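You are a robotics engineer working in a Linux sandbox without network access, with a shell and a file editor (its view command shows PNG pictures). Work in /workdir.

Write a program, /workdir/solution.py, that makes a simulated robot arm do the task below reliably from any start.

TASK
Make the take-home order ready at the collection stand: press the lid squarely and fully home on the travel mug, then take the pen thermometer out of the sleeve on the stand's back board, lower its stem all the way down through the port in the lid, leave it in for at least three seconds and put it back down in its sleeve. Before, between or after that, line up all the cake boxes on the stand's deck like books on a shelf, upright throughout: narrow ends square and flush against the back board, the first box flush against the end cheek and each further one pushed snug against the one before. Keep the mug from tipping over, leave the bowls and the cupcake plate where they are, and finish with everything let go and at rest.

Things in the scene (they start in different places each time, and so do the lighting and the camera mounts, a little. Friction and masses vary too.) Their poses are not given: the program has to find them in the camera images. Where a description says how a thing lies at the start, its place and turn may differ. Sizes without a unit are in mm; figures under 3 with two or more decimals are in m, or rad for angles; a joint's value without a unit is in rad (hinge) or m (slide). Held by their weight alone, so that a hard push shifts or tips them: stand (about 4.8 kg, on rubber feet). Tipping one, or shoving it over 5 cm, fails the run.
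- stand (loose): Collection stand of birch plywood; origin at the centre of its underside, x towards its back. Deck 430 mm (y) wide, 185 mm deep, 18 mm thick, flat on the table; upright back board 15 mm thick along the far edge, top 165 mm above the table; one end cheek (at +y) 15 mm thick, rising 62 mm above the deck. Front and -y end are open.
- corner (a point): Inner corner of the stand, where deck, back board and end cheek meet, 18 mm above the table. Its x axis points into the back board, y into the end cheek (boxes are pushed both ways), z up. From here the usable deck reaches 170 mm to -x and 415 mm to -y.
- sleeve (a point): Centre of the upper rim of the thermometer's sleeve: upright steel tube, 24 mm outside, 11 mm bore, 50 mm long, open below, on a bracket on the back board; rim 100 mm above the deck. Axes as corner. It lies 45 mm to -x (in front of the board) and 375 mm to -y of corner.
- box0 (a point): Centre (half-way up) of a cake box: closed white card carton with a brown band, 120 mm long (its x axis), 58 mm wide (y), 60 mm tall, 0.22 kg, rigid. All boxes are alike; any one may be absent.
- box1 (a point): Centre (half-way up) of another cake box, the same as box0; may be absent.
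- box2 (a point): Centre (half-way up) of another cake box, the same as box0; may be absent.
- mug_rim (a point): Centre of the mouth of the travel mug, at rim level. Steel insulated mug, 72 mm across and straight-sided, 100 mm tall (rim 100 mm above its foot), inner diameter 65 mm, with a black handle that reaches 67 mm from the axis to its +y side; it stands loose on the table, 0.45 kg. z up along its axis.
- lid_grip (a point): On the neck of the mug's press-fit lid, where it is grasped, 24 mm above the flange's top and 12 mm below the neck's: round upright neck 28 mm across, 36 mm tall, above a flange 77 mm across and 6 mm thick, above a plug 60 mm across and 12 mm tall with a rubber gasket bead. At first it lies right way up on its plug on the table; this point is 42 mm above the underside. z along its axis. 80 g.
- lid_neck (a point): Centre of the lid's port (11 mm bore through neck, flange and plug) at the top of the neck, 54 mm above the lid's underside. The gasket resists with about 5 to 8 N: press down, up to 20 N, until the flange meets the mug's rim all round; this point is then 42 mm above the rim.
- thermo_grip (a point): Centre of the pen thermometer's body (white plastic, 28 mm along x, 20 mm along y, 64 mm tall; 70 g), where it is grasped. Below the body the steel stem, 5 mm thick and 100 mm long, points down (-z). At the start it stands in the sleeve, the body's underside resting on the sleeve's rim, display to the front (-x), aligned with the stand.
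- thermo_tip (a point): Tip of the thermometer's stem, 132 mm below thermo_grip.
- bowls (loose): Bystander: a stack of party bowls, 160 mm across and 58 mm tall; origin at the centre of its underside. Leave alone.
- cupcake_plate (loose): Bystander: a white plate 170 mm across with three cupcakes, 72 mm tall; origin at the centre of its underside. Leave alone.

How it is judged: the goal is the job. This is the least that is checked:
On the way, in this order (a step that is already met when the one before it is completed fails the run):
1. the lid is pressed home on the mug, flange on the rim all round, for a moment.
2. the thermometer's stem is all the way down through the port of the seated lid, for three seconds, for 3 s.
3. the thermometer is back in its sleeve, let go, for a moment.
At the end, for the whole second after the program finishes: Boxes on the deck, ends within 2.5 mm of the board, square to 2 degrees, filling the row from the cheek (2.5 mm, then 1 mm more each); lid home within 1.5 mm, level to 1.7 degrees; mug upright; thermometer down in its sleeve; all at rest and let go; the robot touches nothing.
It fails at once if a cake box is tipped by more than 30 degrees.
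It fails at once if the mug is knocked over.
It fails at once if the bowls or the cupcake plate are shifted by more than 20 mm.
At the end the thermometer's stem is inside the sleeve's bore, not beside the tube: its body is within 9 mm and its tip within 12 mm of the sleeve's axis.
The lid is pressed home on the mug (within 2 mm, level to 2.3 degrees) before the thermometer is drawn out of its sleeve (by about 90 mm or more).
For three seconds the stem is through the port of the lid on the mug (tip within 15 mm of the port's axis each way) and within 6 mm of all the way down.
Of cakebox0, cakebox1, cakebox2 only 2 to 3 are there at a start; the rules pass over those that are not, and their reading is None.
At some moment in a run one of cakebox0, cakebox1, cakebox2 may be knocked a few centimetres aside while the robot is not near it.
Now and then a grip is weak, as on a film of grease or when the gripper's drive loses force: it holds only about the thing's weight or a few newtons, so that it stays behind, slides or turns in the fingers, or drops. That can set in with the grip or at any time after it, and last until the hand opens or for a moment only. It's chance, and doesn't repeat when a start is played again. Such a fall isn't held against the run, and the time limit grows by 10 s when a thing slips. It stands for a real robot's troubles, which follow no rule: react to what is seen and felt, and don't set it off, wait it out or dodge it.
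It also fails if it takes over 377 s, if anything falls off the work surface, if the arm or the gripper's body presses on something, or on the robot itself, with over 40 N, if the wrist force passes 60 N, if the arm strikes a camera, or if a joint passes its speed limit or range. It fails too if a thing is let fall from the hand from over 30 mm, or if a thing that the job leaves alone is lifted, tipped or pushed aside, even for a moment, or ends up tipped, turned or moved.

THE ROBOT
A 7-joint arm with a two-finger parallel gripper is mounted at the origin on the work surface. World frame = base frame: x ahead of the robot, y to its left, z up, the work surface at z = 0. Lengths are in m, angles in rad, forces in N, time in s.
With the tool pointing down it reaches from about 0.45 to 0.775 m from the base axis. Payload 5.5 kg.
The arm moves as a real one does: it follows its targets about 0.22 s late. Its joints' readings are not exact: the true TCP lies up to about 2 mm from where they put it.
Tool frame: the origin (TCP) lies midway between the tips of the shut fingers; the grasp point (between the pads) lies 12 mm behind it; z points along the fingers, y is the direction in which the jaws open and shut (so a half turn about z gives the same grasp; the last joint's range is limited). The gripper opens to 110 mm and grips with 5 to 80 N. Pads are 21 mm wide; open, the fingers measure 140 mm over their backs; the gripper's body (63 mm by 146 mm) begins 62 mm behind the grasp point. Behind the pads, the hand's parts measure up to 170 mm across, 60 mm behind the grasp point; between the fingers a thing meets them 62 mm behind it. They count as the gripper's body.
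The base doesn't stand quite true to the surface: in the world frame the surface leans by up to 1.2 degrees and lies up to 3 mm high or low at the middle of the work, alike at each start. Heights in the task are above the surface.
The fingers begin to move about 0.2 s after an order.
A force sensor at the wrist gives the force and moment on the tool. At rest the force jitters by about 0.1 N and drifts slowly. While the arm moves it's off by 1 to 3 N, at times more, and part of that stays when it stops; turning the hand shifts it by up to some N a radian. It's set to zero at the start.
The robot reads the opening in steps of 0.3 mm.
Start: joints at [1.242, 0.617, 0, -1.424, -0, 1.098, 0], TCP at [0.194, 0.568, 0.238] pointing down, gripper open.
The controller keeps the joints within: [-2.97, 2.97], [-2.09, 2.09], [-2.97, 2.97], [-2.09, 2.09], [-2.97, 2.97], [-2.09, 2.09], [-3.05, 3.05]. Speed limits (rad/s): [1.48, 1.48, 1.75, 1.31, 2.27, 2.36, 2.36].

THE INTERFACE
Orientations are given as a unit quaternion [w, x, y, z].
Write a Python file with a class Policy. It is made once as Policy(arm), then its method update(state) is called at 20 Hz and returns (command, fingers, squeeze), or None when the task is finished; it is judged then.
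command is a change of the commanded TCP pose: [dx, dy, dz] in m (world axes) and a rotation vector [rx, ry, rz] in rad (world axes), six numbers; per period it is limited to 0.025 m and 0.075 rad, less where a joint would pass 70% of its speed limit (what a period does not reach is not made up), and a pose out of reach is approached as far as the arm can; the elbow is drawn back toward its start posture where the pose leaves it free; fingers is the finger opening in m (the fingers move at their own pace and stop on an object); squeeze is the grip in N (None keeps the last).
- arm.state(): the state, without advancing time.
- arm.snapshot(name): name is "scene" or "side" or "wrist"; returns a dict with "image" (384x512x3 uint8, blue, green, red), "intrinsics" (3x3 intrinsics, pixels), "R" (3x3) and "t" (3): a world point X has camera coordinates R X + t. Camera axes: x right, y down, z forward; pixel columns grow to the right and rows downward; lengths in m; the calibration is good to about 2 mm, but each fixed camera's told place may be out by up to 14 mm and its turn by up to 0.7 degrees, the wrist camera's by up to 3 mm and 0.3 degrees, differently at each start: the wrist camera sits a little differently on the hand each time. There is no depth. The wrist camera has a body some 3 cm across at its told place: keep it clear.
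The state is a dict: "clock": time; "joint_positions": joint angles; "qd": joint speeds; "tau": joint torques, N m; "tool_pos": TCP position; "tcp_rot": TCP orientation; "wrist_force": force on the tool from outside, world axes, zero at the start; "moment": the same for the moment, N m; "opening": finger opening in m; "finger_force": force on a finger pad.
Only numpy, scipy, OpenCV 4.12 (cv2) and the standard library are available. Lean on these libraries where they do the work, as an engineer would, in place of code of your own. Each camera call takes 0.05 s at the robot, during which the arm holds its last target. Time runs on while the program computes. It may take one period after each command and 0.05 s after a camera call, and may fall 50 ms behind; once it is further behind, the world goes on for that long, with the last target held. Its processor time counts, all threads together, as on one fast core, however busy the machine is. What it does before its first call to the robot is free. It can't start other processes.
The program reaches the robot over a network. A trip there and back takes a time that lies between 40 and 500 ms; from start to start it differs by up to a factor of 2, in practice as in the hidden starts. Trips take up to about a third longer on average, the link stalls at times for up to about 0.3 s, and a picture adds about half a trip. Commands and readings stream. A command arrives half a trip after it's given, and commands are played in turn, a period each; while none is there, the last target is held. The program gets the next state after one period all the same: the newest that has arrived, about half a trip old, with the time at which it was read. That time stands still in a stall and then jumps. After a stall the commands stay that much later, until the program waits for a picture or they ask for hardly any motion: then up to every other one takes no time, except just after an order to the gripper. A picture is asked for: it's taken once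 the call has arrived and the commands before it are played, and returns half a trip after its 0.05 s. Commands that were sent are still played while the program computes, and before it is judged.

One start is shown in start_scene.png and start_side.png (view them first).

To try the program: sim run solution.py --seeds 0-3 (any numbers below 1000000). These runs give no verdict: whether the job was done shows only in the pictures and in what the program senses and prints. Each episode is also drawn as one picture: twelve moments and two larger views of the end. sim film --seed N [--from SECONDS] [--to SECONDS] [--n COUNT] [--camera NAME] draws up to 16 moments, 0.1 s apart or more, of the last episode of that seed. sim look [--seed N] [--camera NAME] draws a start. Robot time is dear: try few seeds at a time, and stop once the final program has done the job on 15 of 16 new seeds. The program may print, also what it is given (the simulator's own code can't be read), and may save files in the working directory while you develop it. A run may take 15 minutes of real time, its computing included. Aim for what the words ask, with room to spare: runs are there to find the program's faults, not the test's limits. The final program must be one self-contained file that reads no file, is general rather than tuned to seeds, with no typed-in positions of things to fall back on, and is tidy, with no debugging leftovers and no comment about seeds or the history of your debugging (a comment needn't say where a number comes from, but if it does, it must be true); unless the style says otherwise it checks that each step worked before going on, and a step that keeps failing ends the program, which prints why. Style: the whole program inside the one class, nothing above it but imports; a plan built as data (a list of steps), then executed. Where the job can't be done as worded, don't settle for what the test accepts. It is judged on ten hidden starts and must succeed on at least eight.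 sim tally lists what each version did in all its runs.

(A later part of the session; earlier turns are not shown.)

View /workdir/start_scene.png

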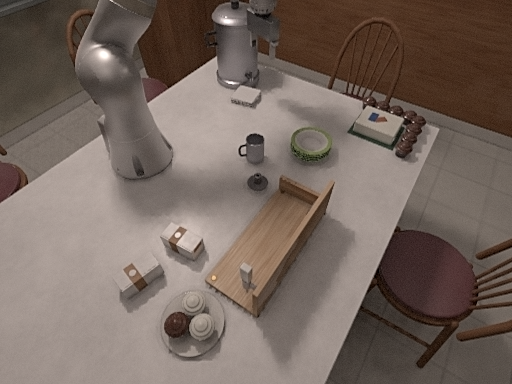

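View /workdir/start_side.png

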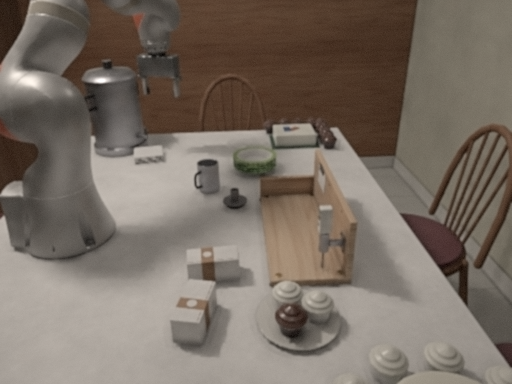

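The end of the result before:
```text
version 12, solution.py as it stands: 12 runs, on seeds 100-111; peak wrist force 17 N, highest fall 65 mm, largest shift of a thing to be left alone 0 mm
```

```bash
cd /workdir; sim film --seed 111 --from 145.4 --to 148.4 --n 16; sim film --seed 111 --from 145.4 --to 148.4 --n 16 --camera wrist; sim film --seed 109 --from 110 --to 113 --n 12 --camera wrist
```

```text
picture: /workdir/pics/part_1_111.png
picture: /workdir/pics/part_2_111.png
picture: /workdir/pics/part_3_109.png
```

View /workdir/pics/part_1_111.png

View /workdir/pics/part_2_111.png

View /workdir/pics/part_3_109.png

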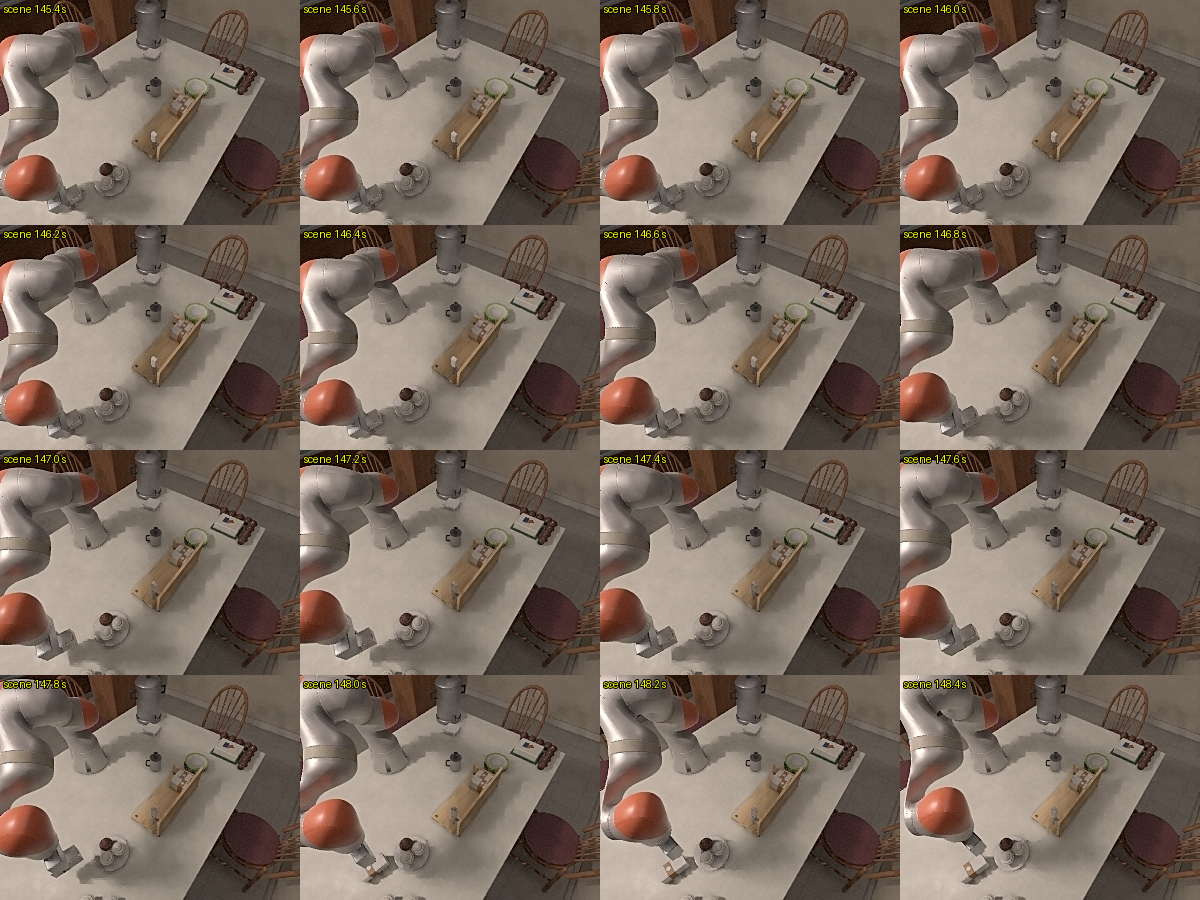

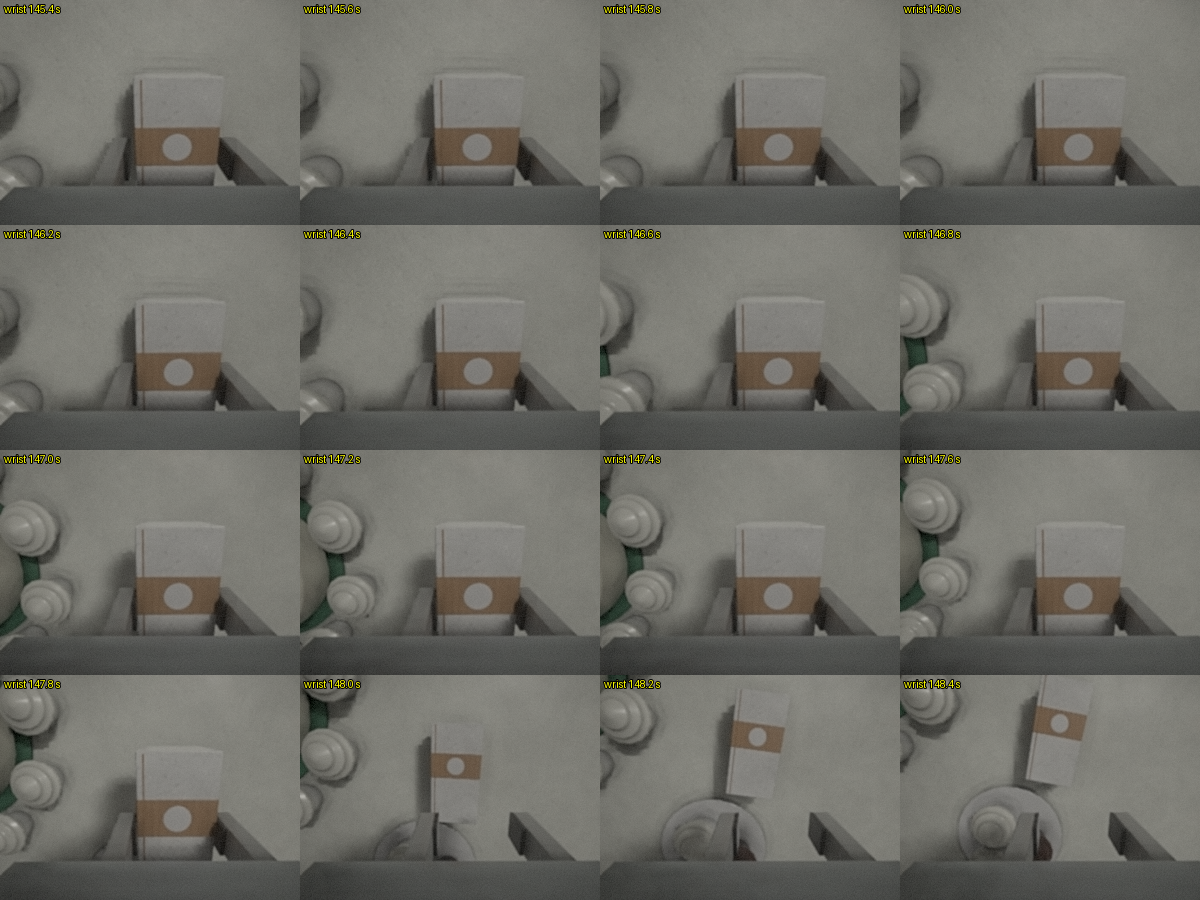

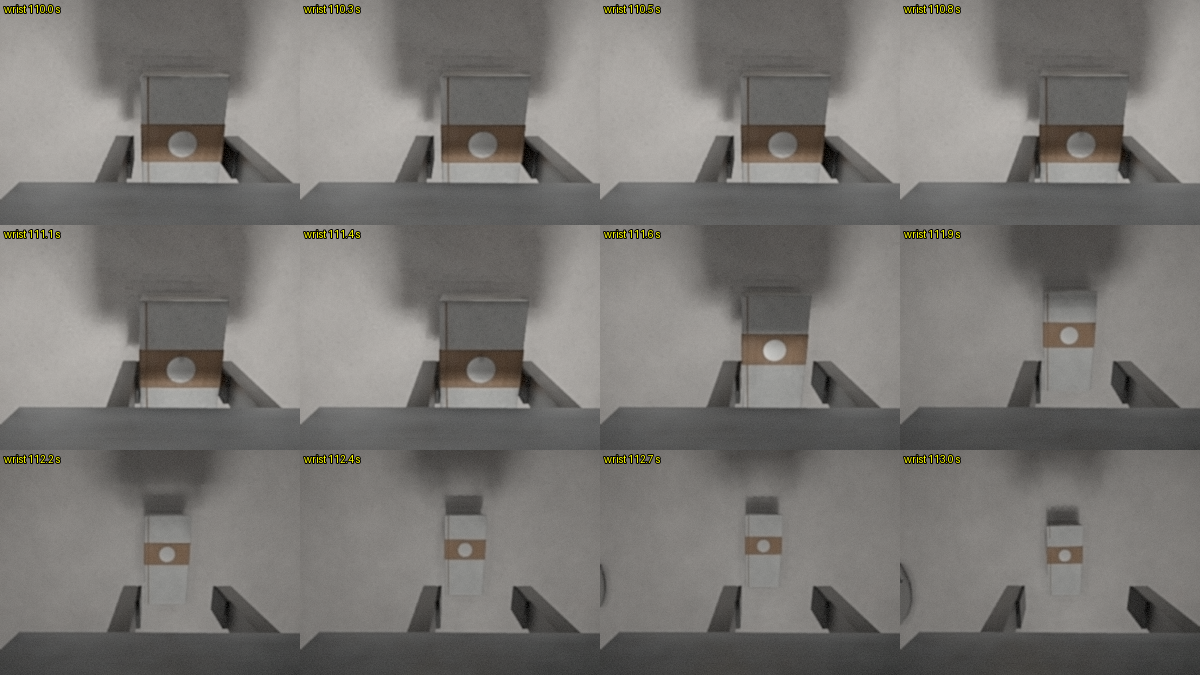

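```bash
cd /workdir; sim run solution.py --seeds 112-115; sim tally | tail -1
```

```text
seed 112: ran (132.92 s, 4.94 s of it while the program computed)
  peaks (forces smoothed over 0.04 s; joint_speed as a share of its limit): {'wrist_N': 16.86, 'joint_speed': 0.47}
  printed:
    40 s: lid pressed with 16 N; seen -1.3 mm from home, 0.3 degrees from level
    103 s: row of 1: -0.4 mm from the board, +0.0 mm from snug, 0.1 degrees askew
    131 s: row of 2: -0.5 mm from the board, +0.2 mm from snug, 0.1 degrees askew
    132 s: the order is ready
seed 113: ran (164.8 s, 5.38 s of it while the program computed)
  peaks (forces smoothed over 0.04 s; joint_speed as a share of its limit): {'wrist_N': 14.76, 'joint_speed': 0.48}
  printed:
    43 s: lid pressed with 15 N; seen +0.8 mm from home, 0.8 degrees from level
    107 s: row of 1: -0.3 mm from the board, -0.0 mm from snug, 0.1 degrees askew
    135 s: row of 2: -0.3 mm from the board, +0.2 mm from snug, 0.1 degrees askew
    163 s: row of 3: -0.3 mm from the board, +0.5 mm from snug, 0.1 degrees askew
    163 s: the order is ready
seed 114: ran (129.93 s, 4.77 s of it while the program computed)
  peaks (forces smoothed over 0.04 s; joint_speed as a share of its limit): {'wrist_N': 16.12, 'joint_speed': 0.48}
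  printed:
    40 s: lid pressed with 16 N; seen +1.1 mm from home, 0.2 degrees from level
    102 s: row of 1: -0.2 mm from the board, -0.1 mm from snug, 0.1 degrees askew
    128 s: row of 2: -0.1 mm from the board, +0.2 mm from snug, 0.1 degrees askew
    129 s: the order is ready
seed 115: ran (157.81 s, 4.61 s of it while the program computed)
  peaks (forces smoothed over 0.04 s; joint_speed as a share of its limit): {'wrist_N': 17.05, 'joint_speed': 0.48}
  printed:
    45 s: try 1 to press the lid home failed: the lid is 0.7 mm high, 2.5 degrees askew
    62 s: lid pressed with 16 N; seen -0.7 mm from home, 0.2 degrees from level
    129 s: row of 1: -0.1 mm from the board, +0.0 mm from snug, 0.1 degrees askew
    156 s: row of 2: -0.1 mm from the board, +0.3 mm from snug, 0.1 degrees askew
    156 s: the order is ready
seed 112 drawn, picture: /workdir/pics/film_58_112.png
seed 113 drawn, picture: /workdir/pics/film_58_113.png
seed 114 drawn, picture: /workdir/pics/film_58_114.png
seed 115 drawn, picture: /workdir/pics/film_58_115.png
4 run
version 12, solution.py as it stands: 16 runs, on seeds 100-115; peak wrist force 17 N, highest fall 65 mm, largest shift of a thing to be left alone 2 mm
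```

View /workdir/pics/film_58_112.png

View /workdir/pics/film_58_113.png

View /workdir/pics/film_58_114.png

View /workdir/pics/film_58_115.png

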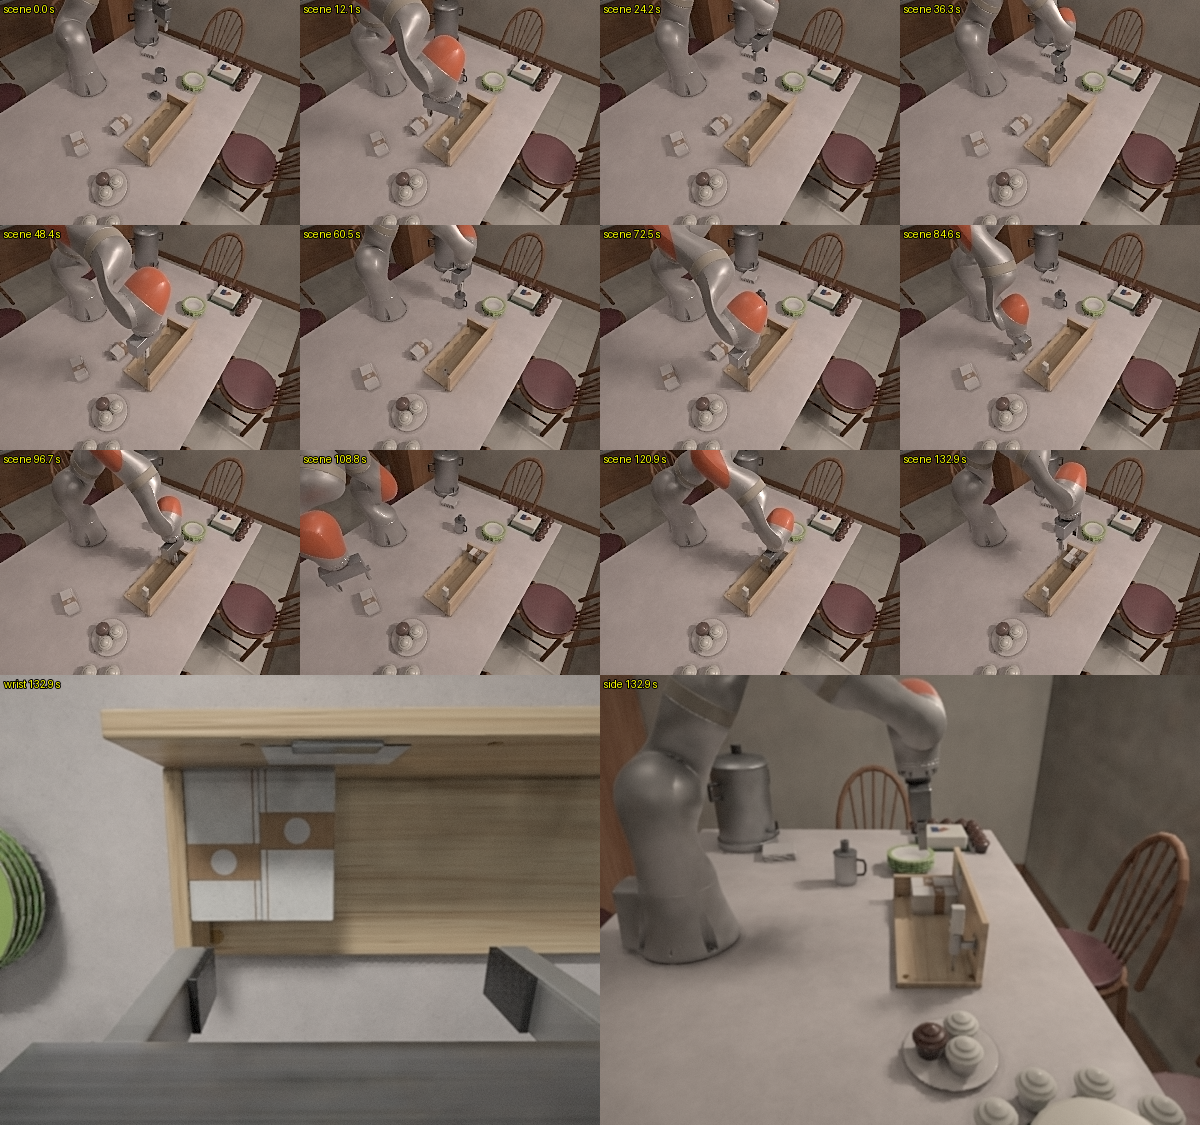

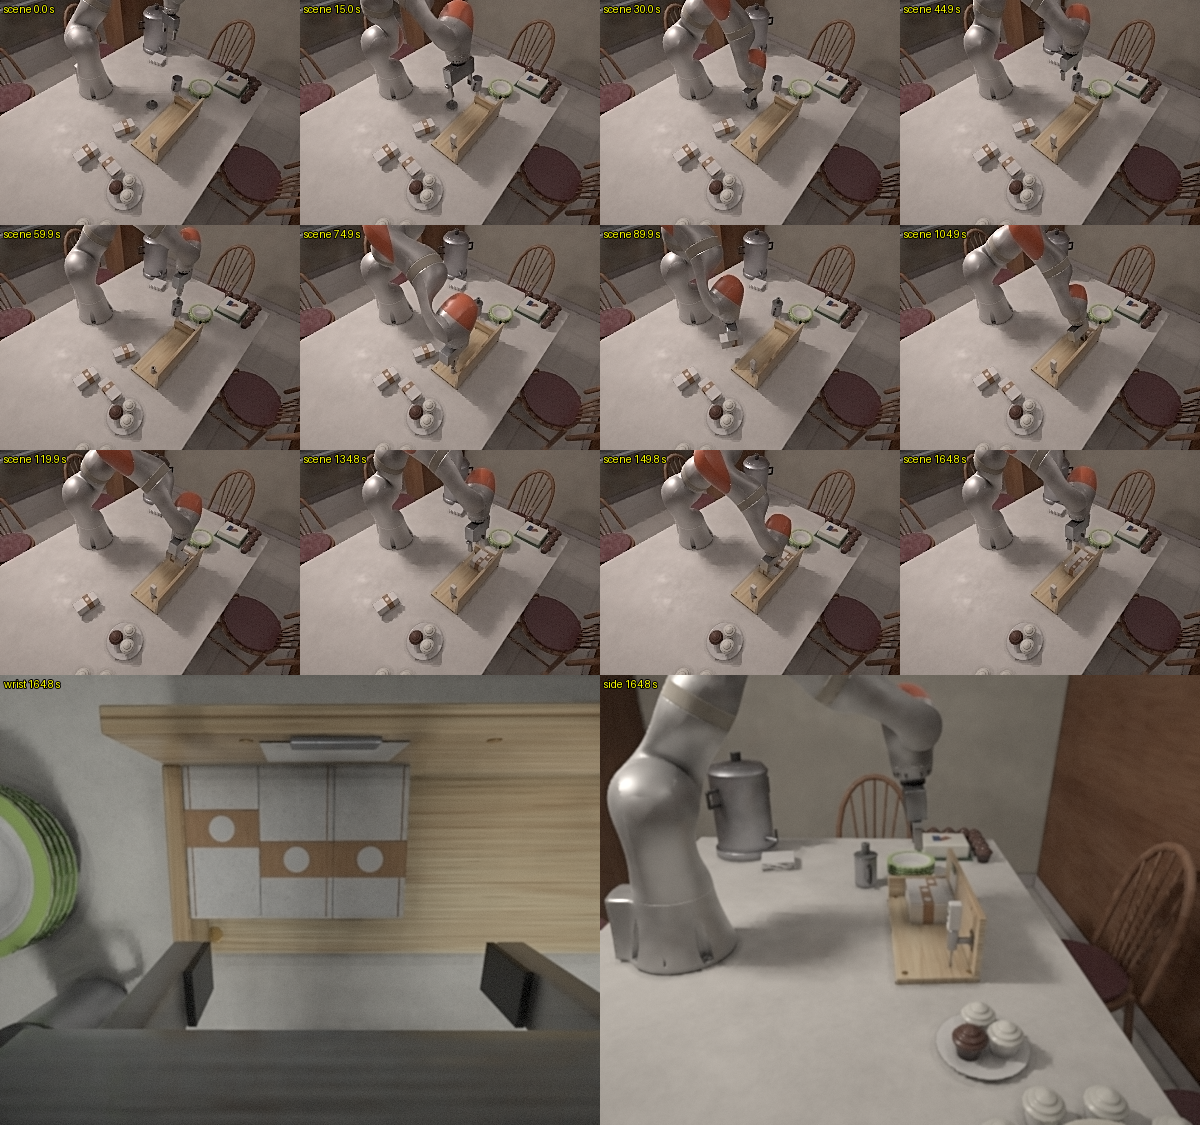

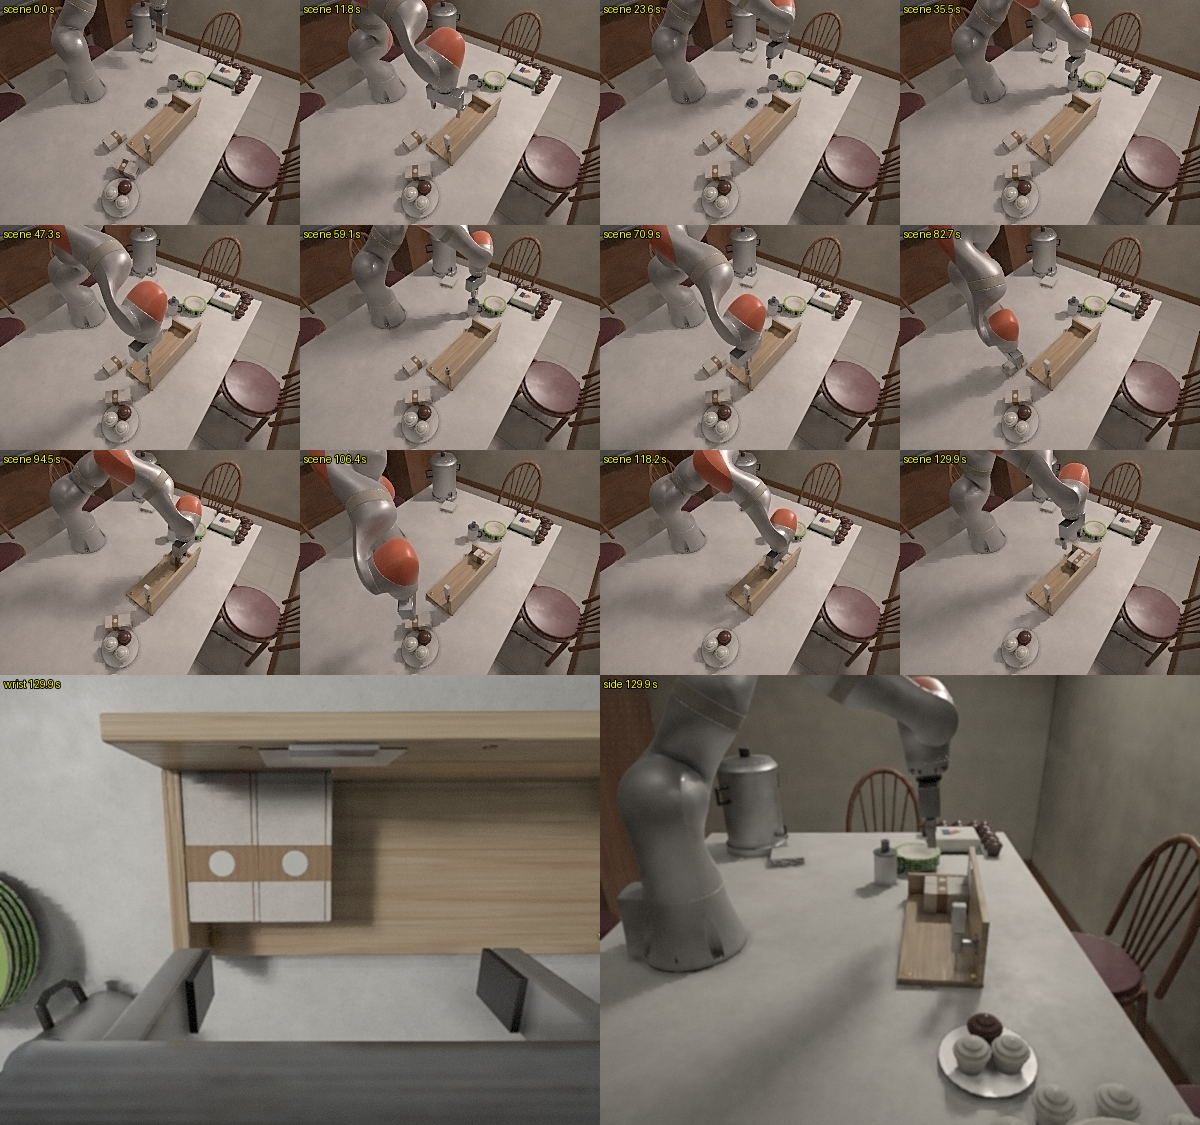

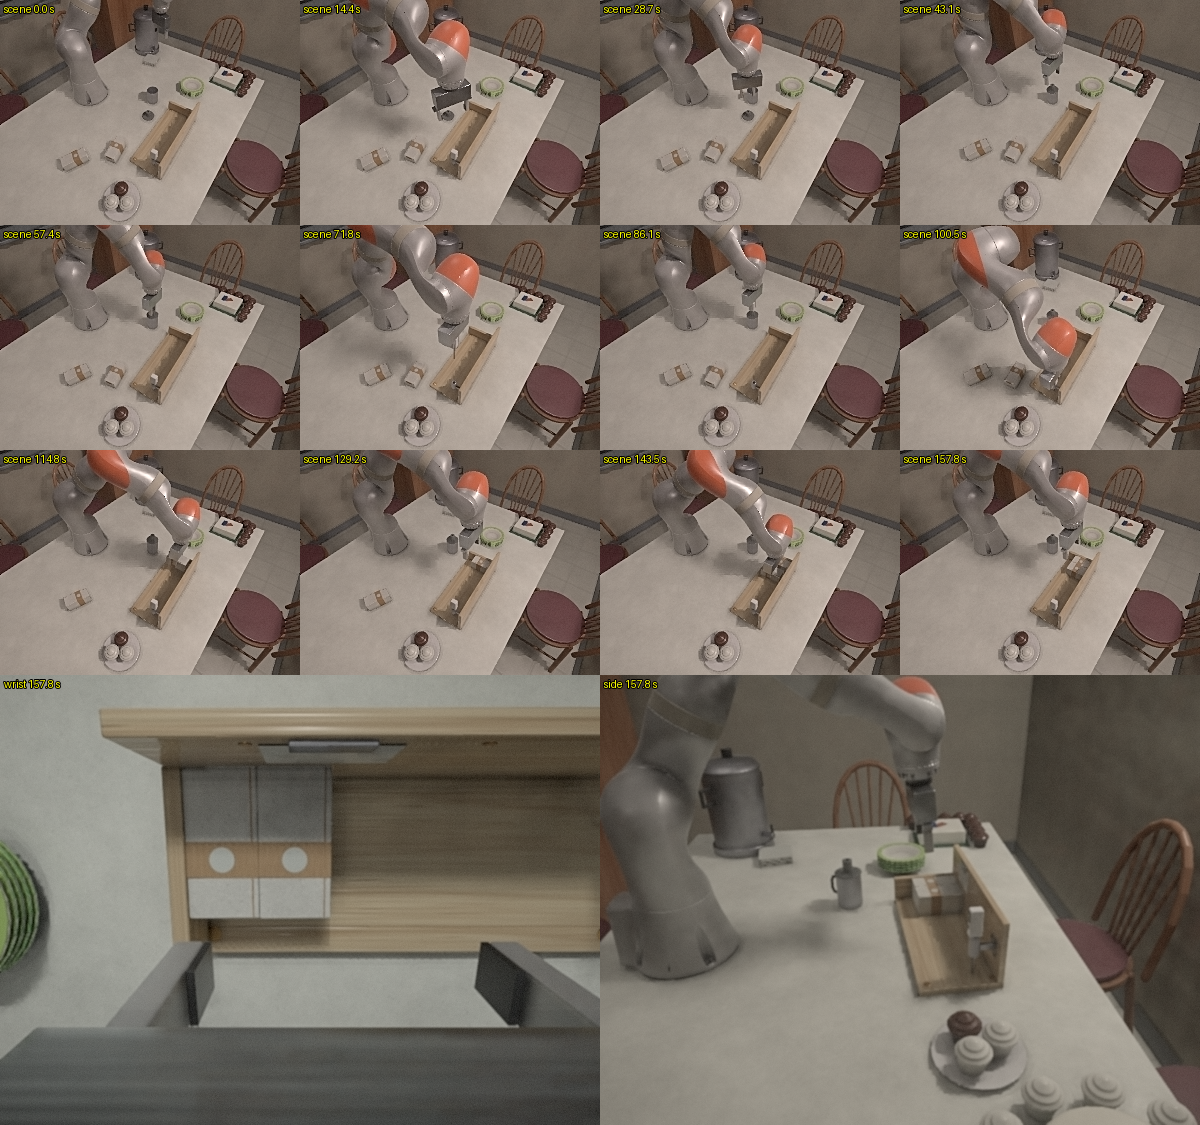

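```bash
cd /workdir; sim film --seed 114 --from 0 --to 12 --n 16 --camera side; sim film --seed 114 --from 105 --to 111 --n 16 --camera wrist;  sim film --seed 114 --from 105 --to 112.5 --n 16 --camera side
```

```text
picture: /workdir/pics/part_4_114.png
picture: /workdir/pics/part_5_114.png
picture: /workdir/pics/part_6_114.png
```

View /workdir/pics/part_4_114.png

View /workdir/pics/part_5_114.png

```bash
cd /workdir/dev; cat > t12.py <<'E'
import cv2,numpy as np
ref=None
for f in ('part_4_114','part_6_114'):
    im=cv2.imread(f'../pics/{f}.png',0).astype('f4');out=[]
    for k in range(16):
        t=im[225*(k//4):225*(k//4+1),300*(k%4):300*(k%4+1)]
        c=np.log(t[184:212,166:222]+10)
        if ref is None: ref=c
        m=np.eye(2,3,dtype='f4')
        try: r,m=cv2.findTransformECC(ref,c,m,cv2.MOTION_TRANSLATION,(3,100,1e-5),None,1); out.append((k,round(r,2),m[:,2].round(2).tolist()))
        except Exception: out.append((k,None))
    print(f);[print('  ',o[0],o[1],np.round(o[2],2) if o[1] else '') for o in out]
E
python t12.py
```

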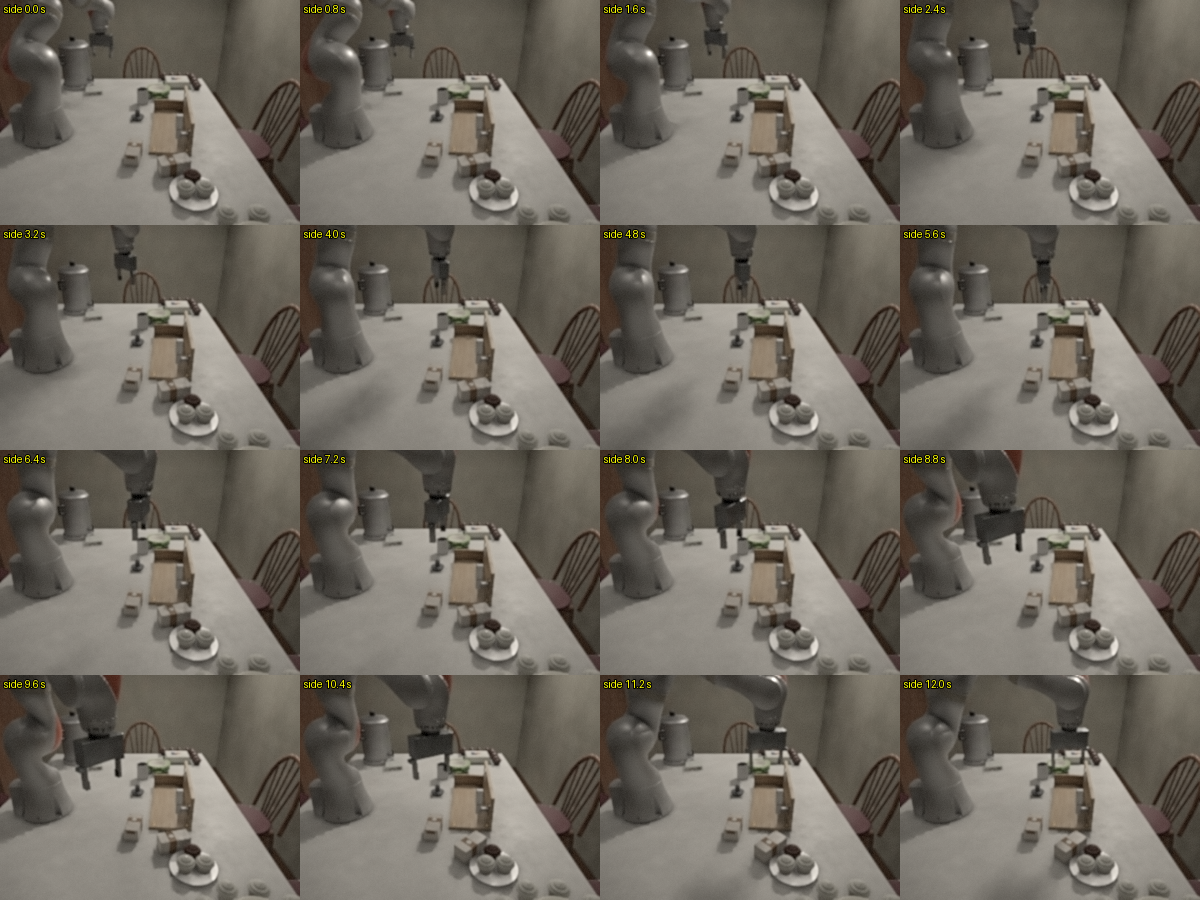

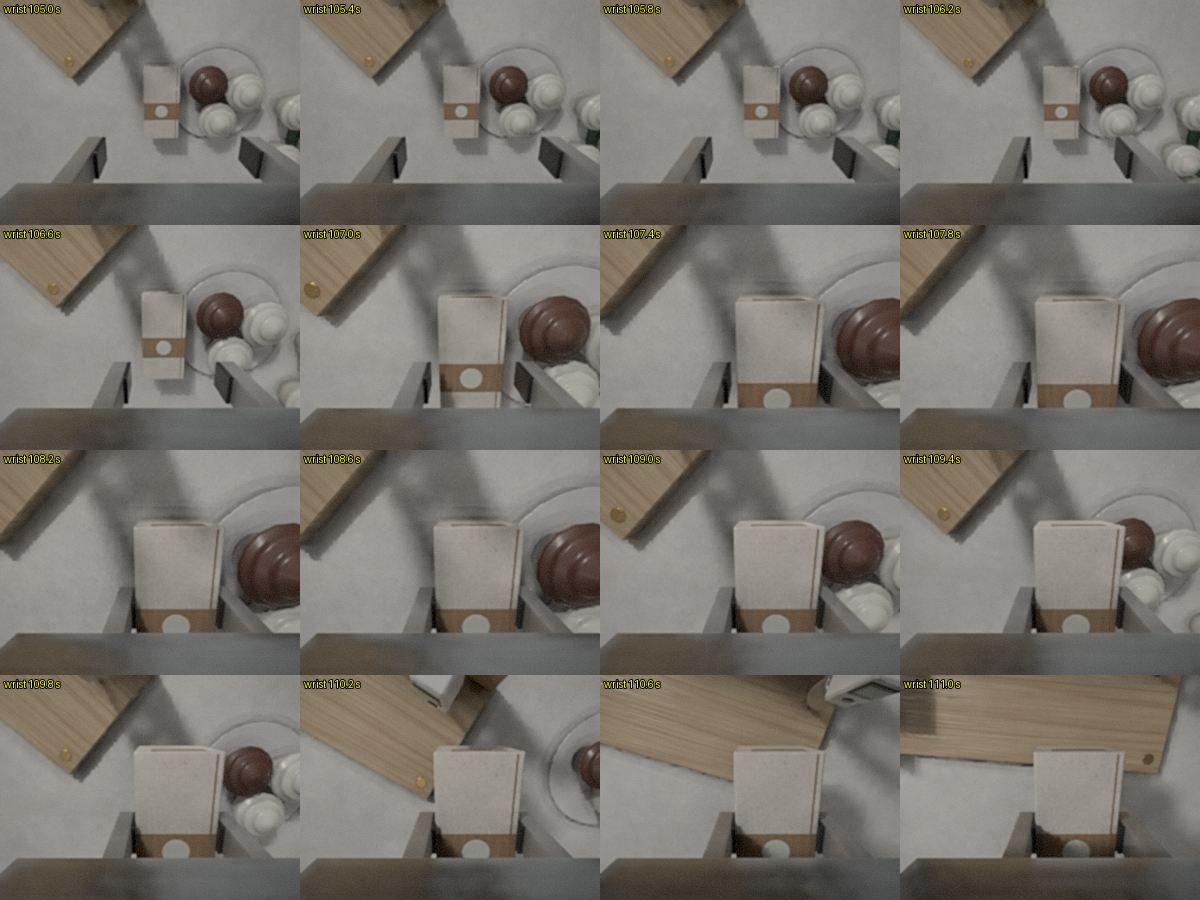

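```text
part_4_114
   0 1.0 [0. 0.]
   1 1.0 [-0. -0.]
   2 1.0 [-0. -0.]
   3 1.0 [-0. -0.]
   4 1.0 [-0.  0.]
   5 1.0 [-0.  0.]
   6 1.0 [ 0. -0.]
   7 1.0 [ 0. -0.]
   8 1.0 [-0.01  0.  ]
   9 1.0 [-0.02  0.01]
   10 1.0 [-0.01 -0.01]
   11 0.97 [-0.06 -0.04]
   12 0.98 [-0.04 -0.02]
   13 0.89 [0.41 0.4 ]
   14 0.55 [-0.06  0.74]
   15 0.87 [0.45 0.43]
part_6_114
   0 0.9 [0.39 0.36]
   1 0.92 [0.39 0.39]
   2 0.58 [ 1.42 -0.3 ]
   3 0.84 [0.45 0.35]
   4 0.9 [0.29 0.33]
   5 0.78 [0.32 0.28]
   6 0.82 [0.02 0.36]
   7 None 
   8 0.84 [0.17 0.31]
   9 0.53 [-1.62  1.49]
   10 0.72 [0.07 0.56]
   11 0.95 [0.2  0.29]
   12 0.72 [0.15 0.46]
   13 0.73 [0.09 0.5 ]
   14 0.58 [-0.07  0.02]
   15 0.73 [0.1  0.52]
```

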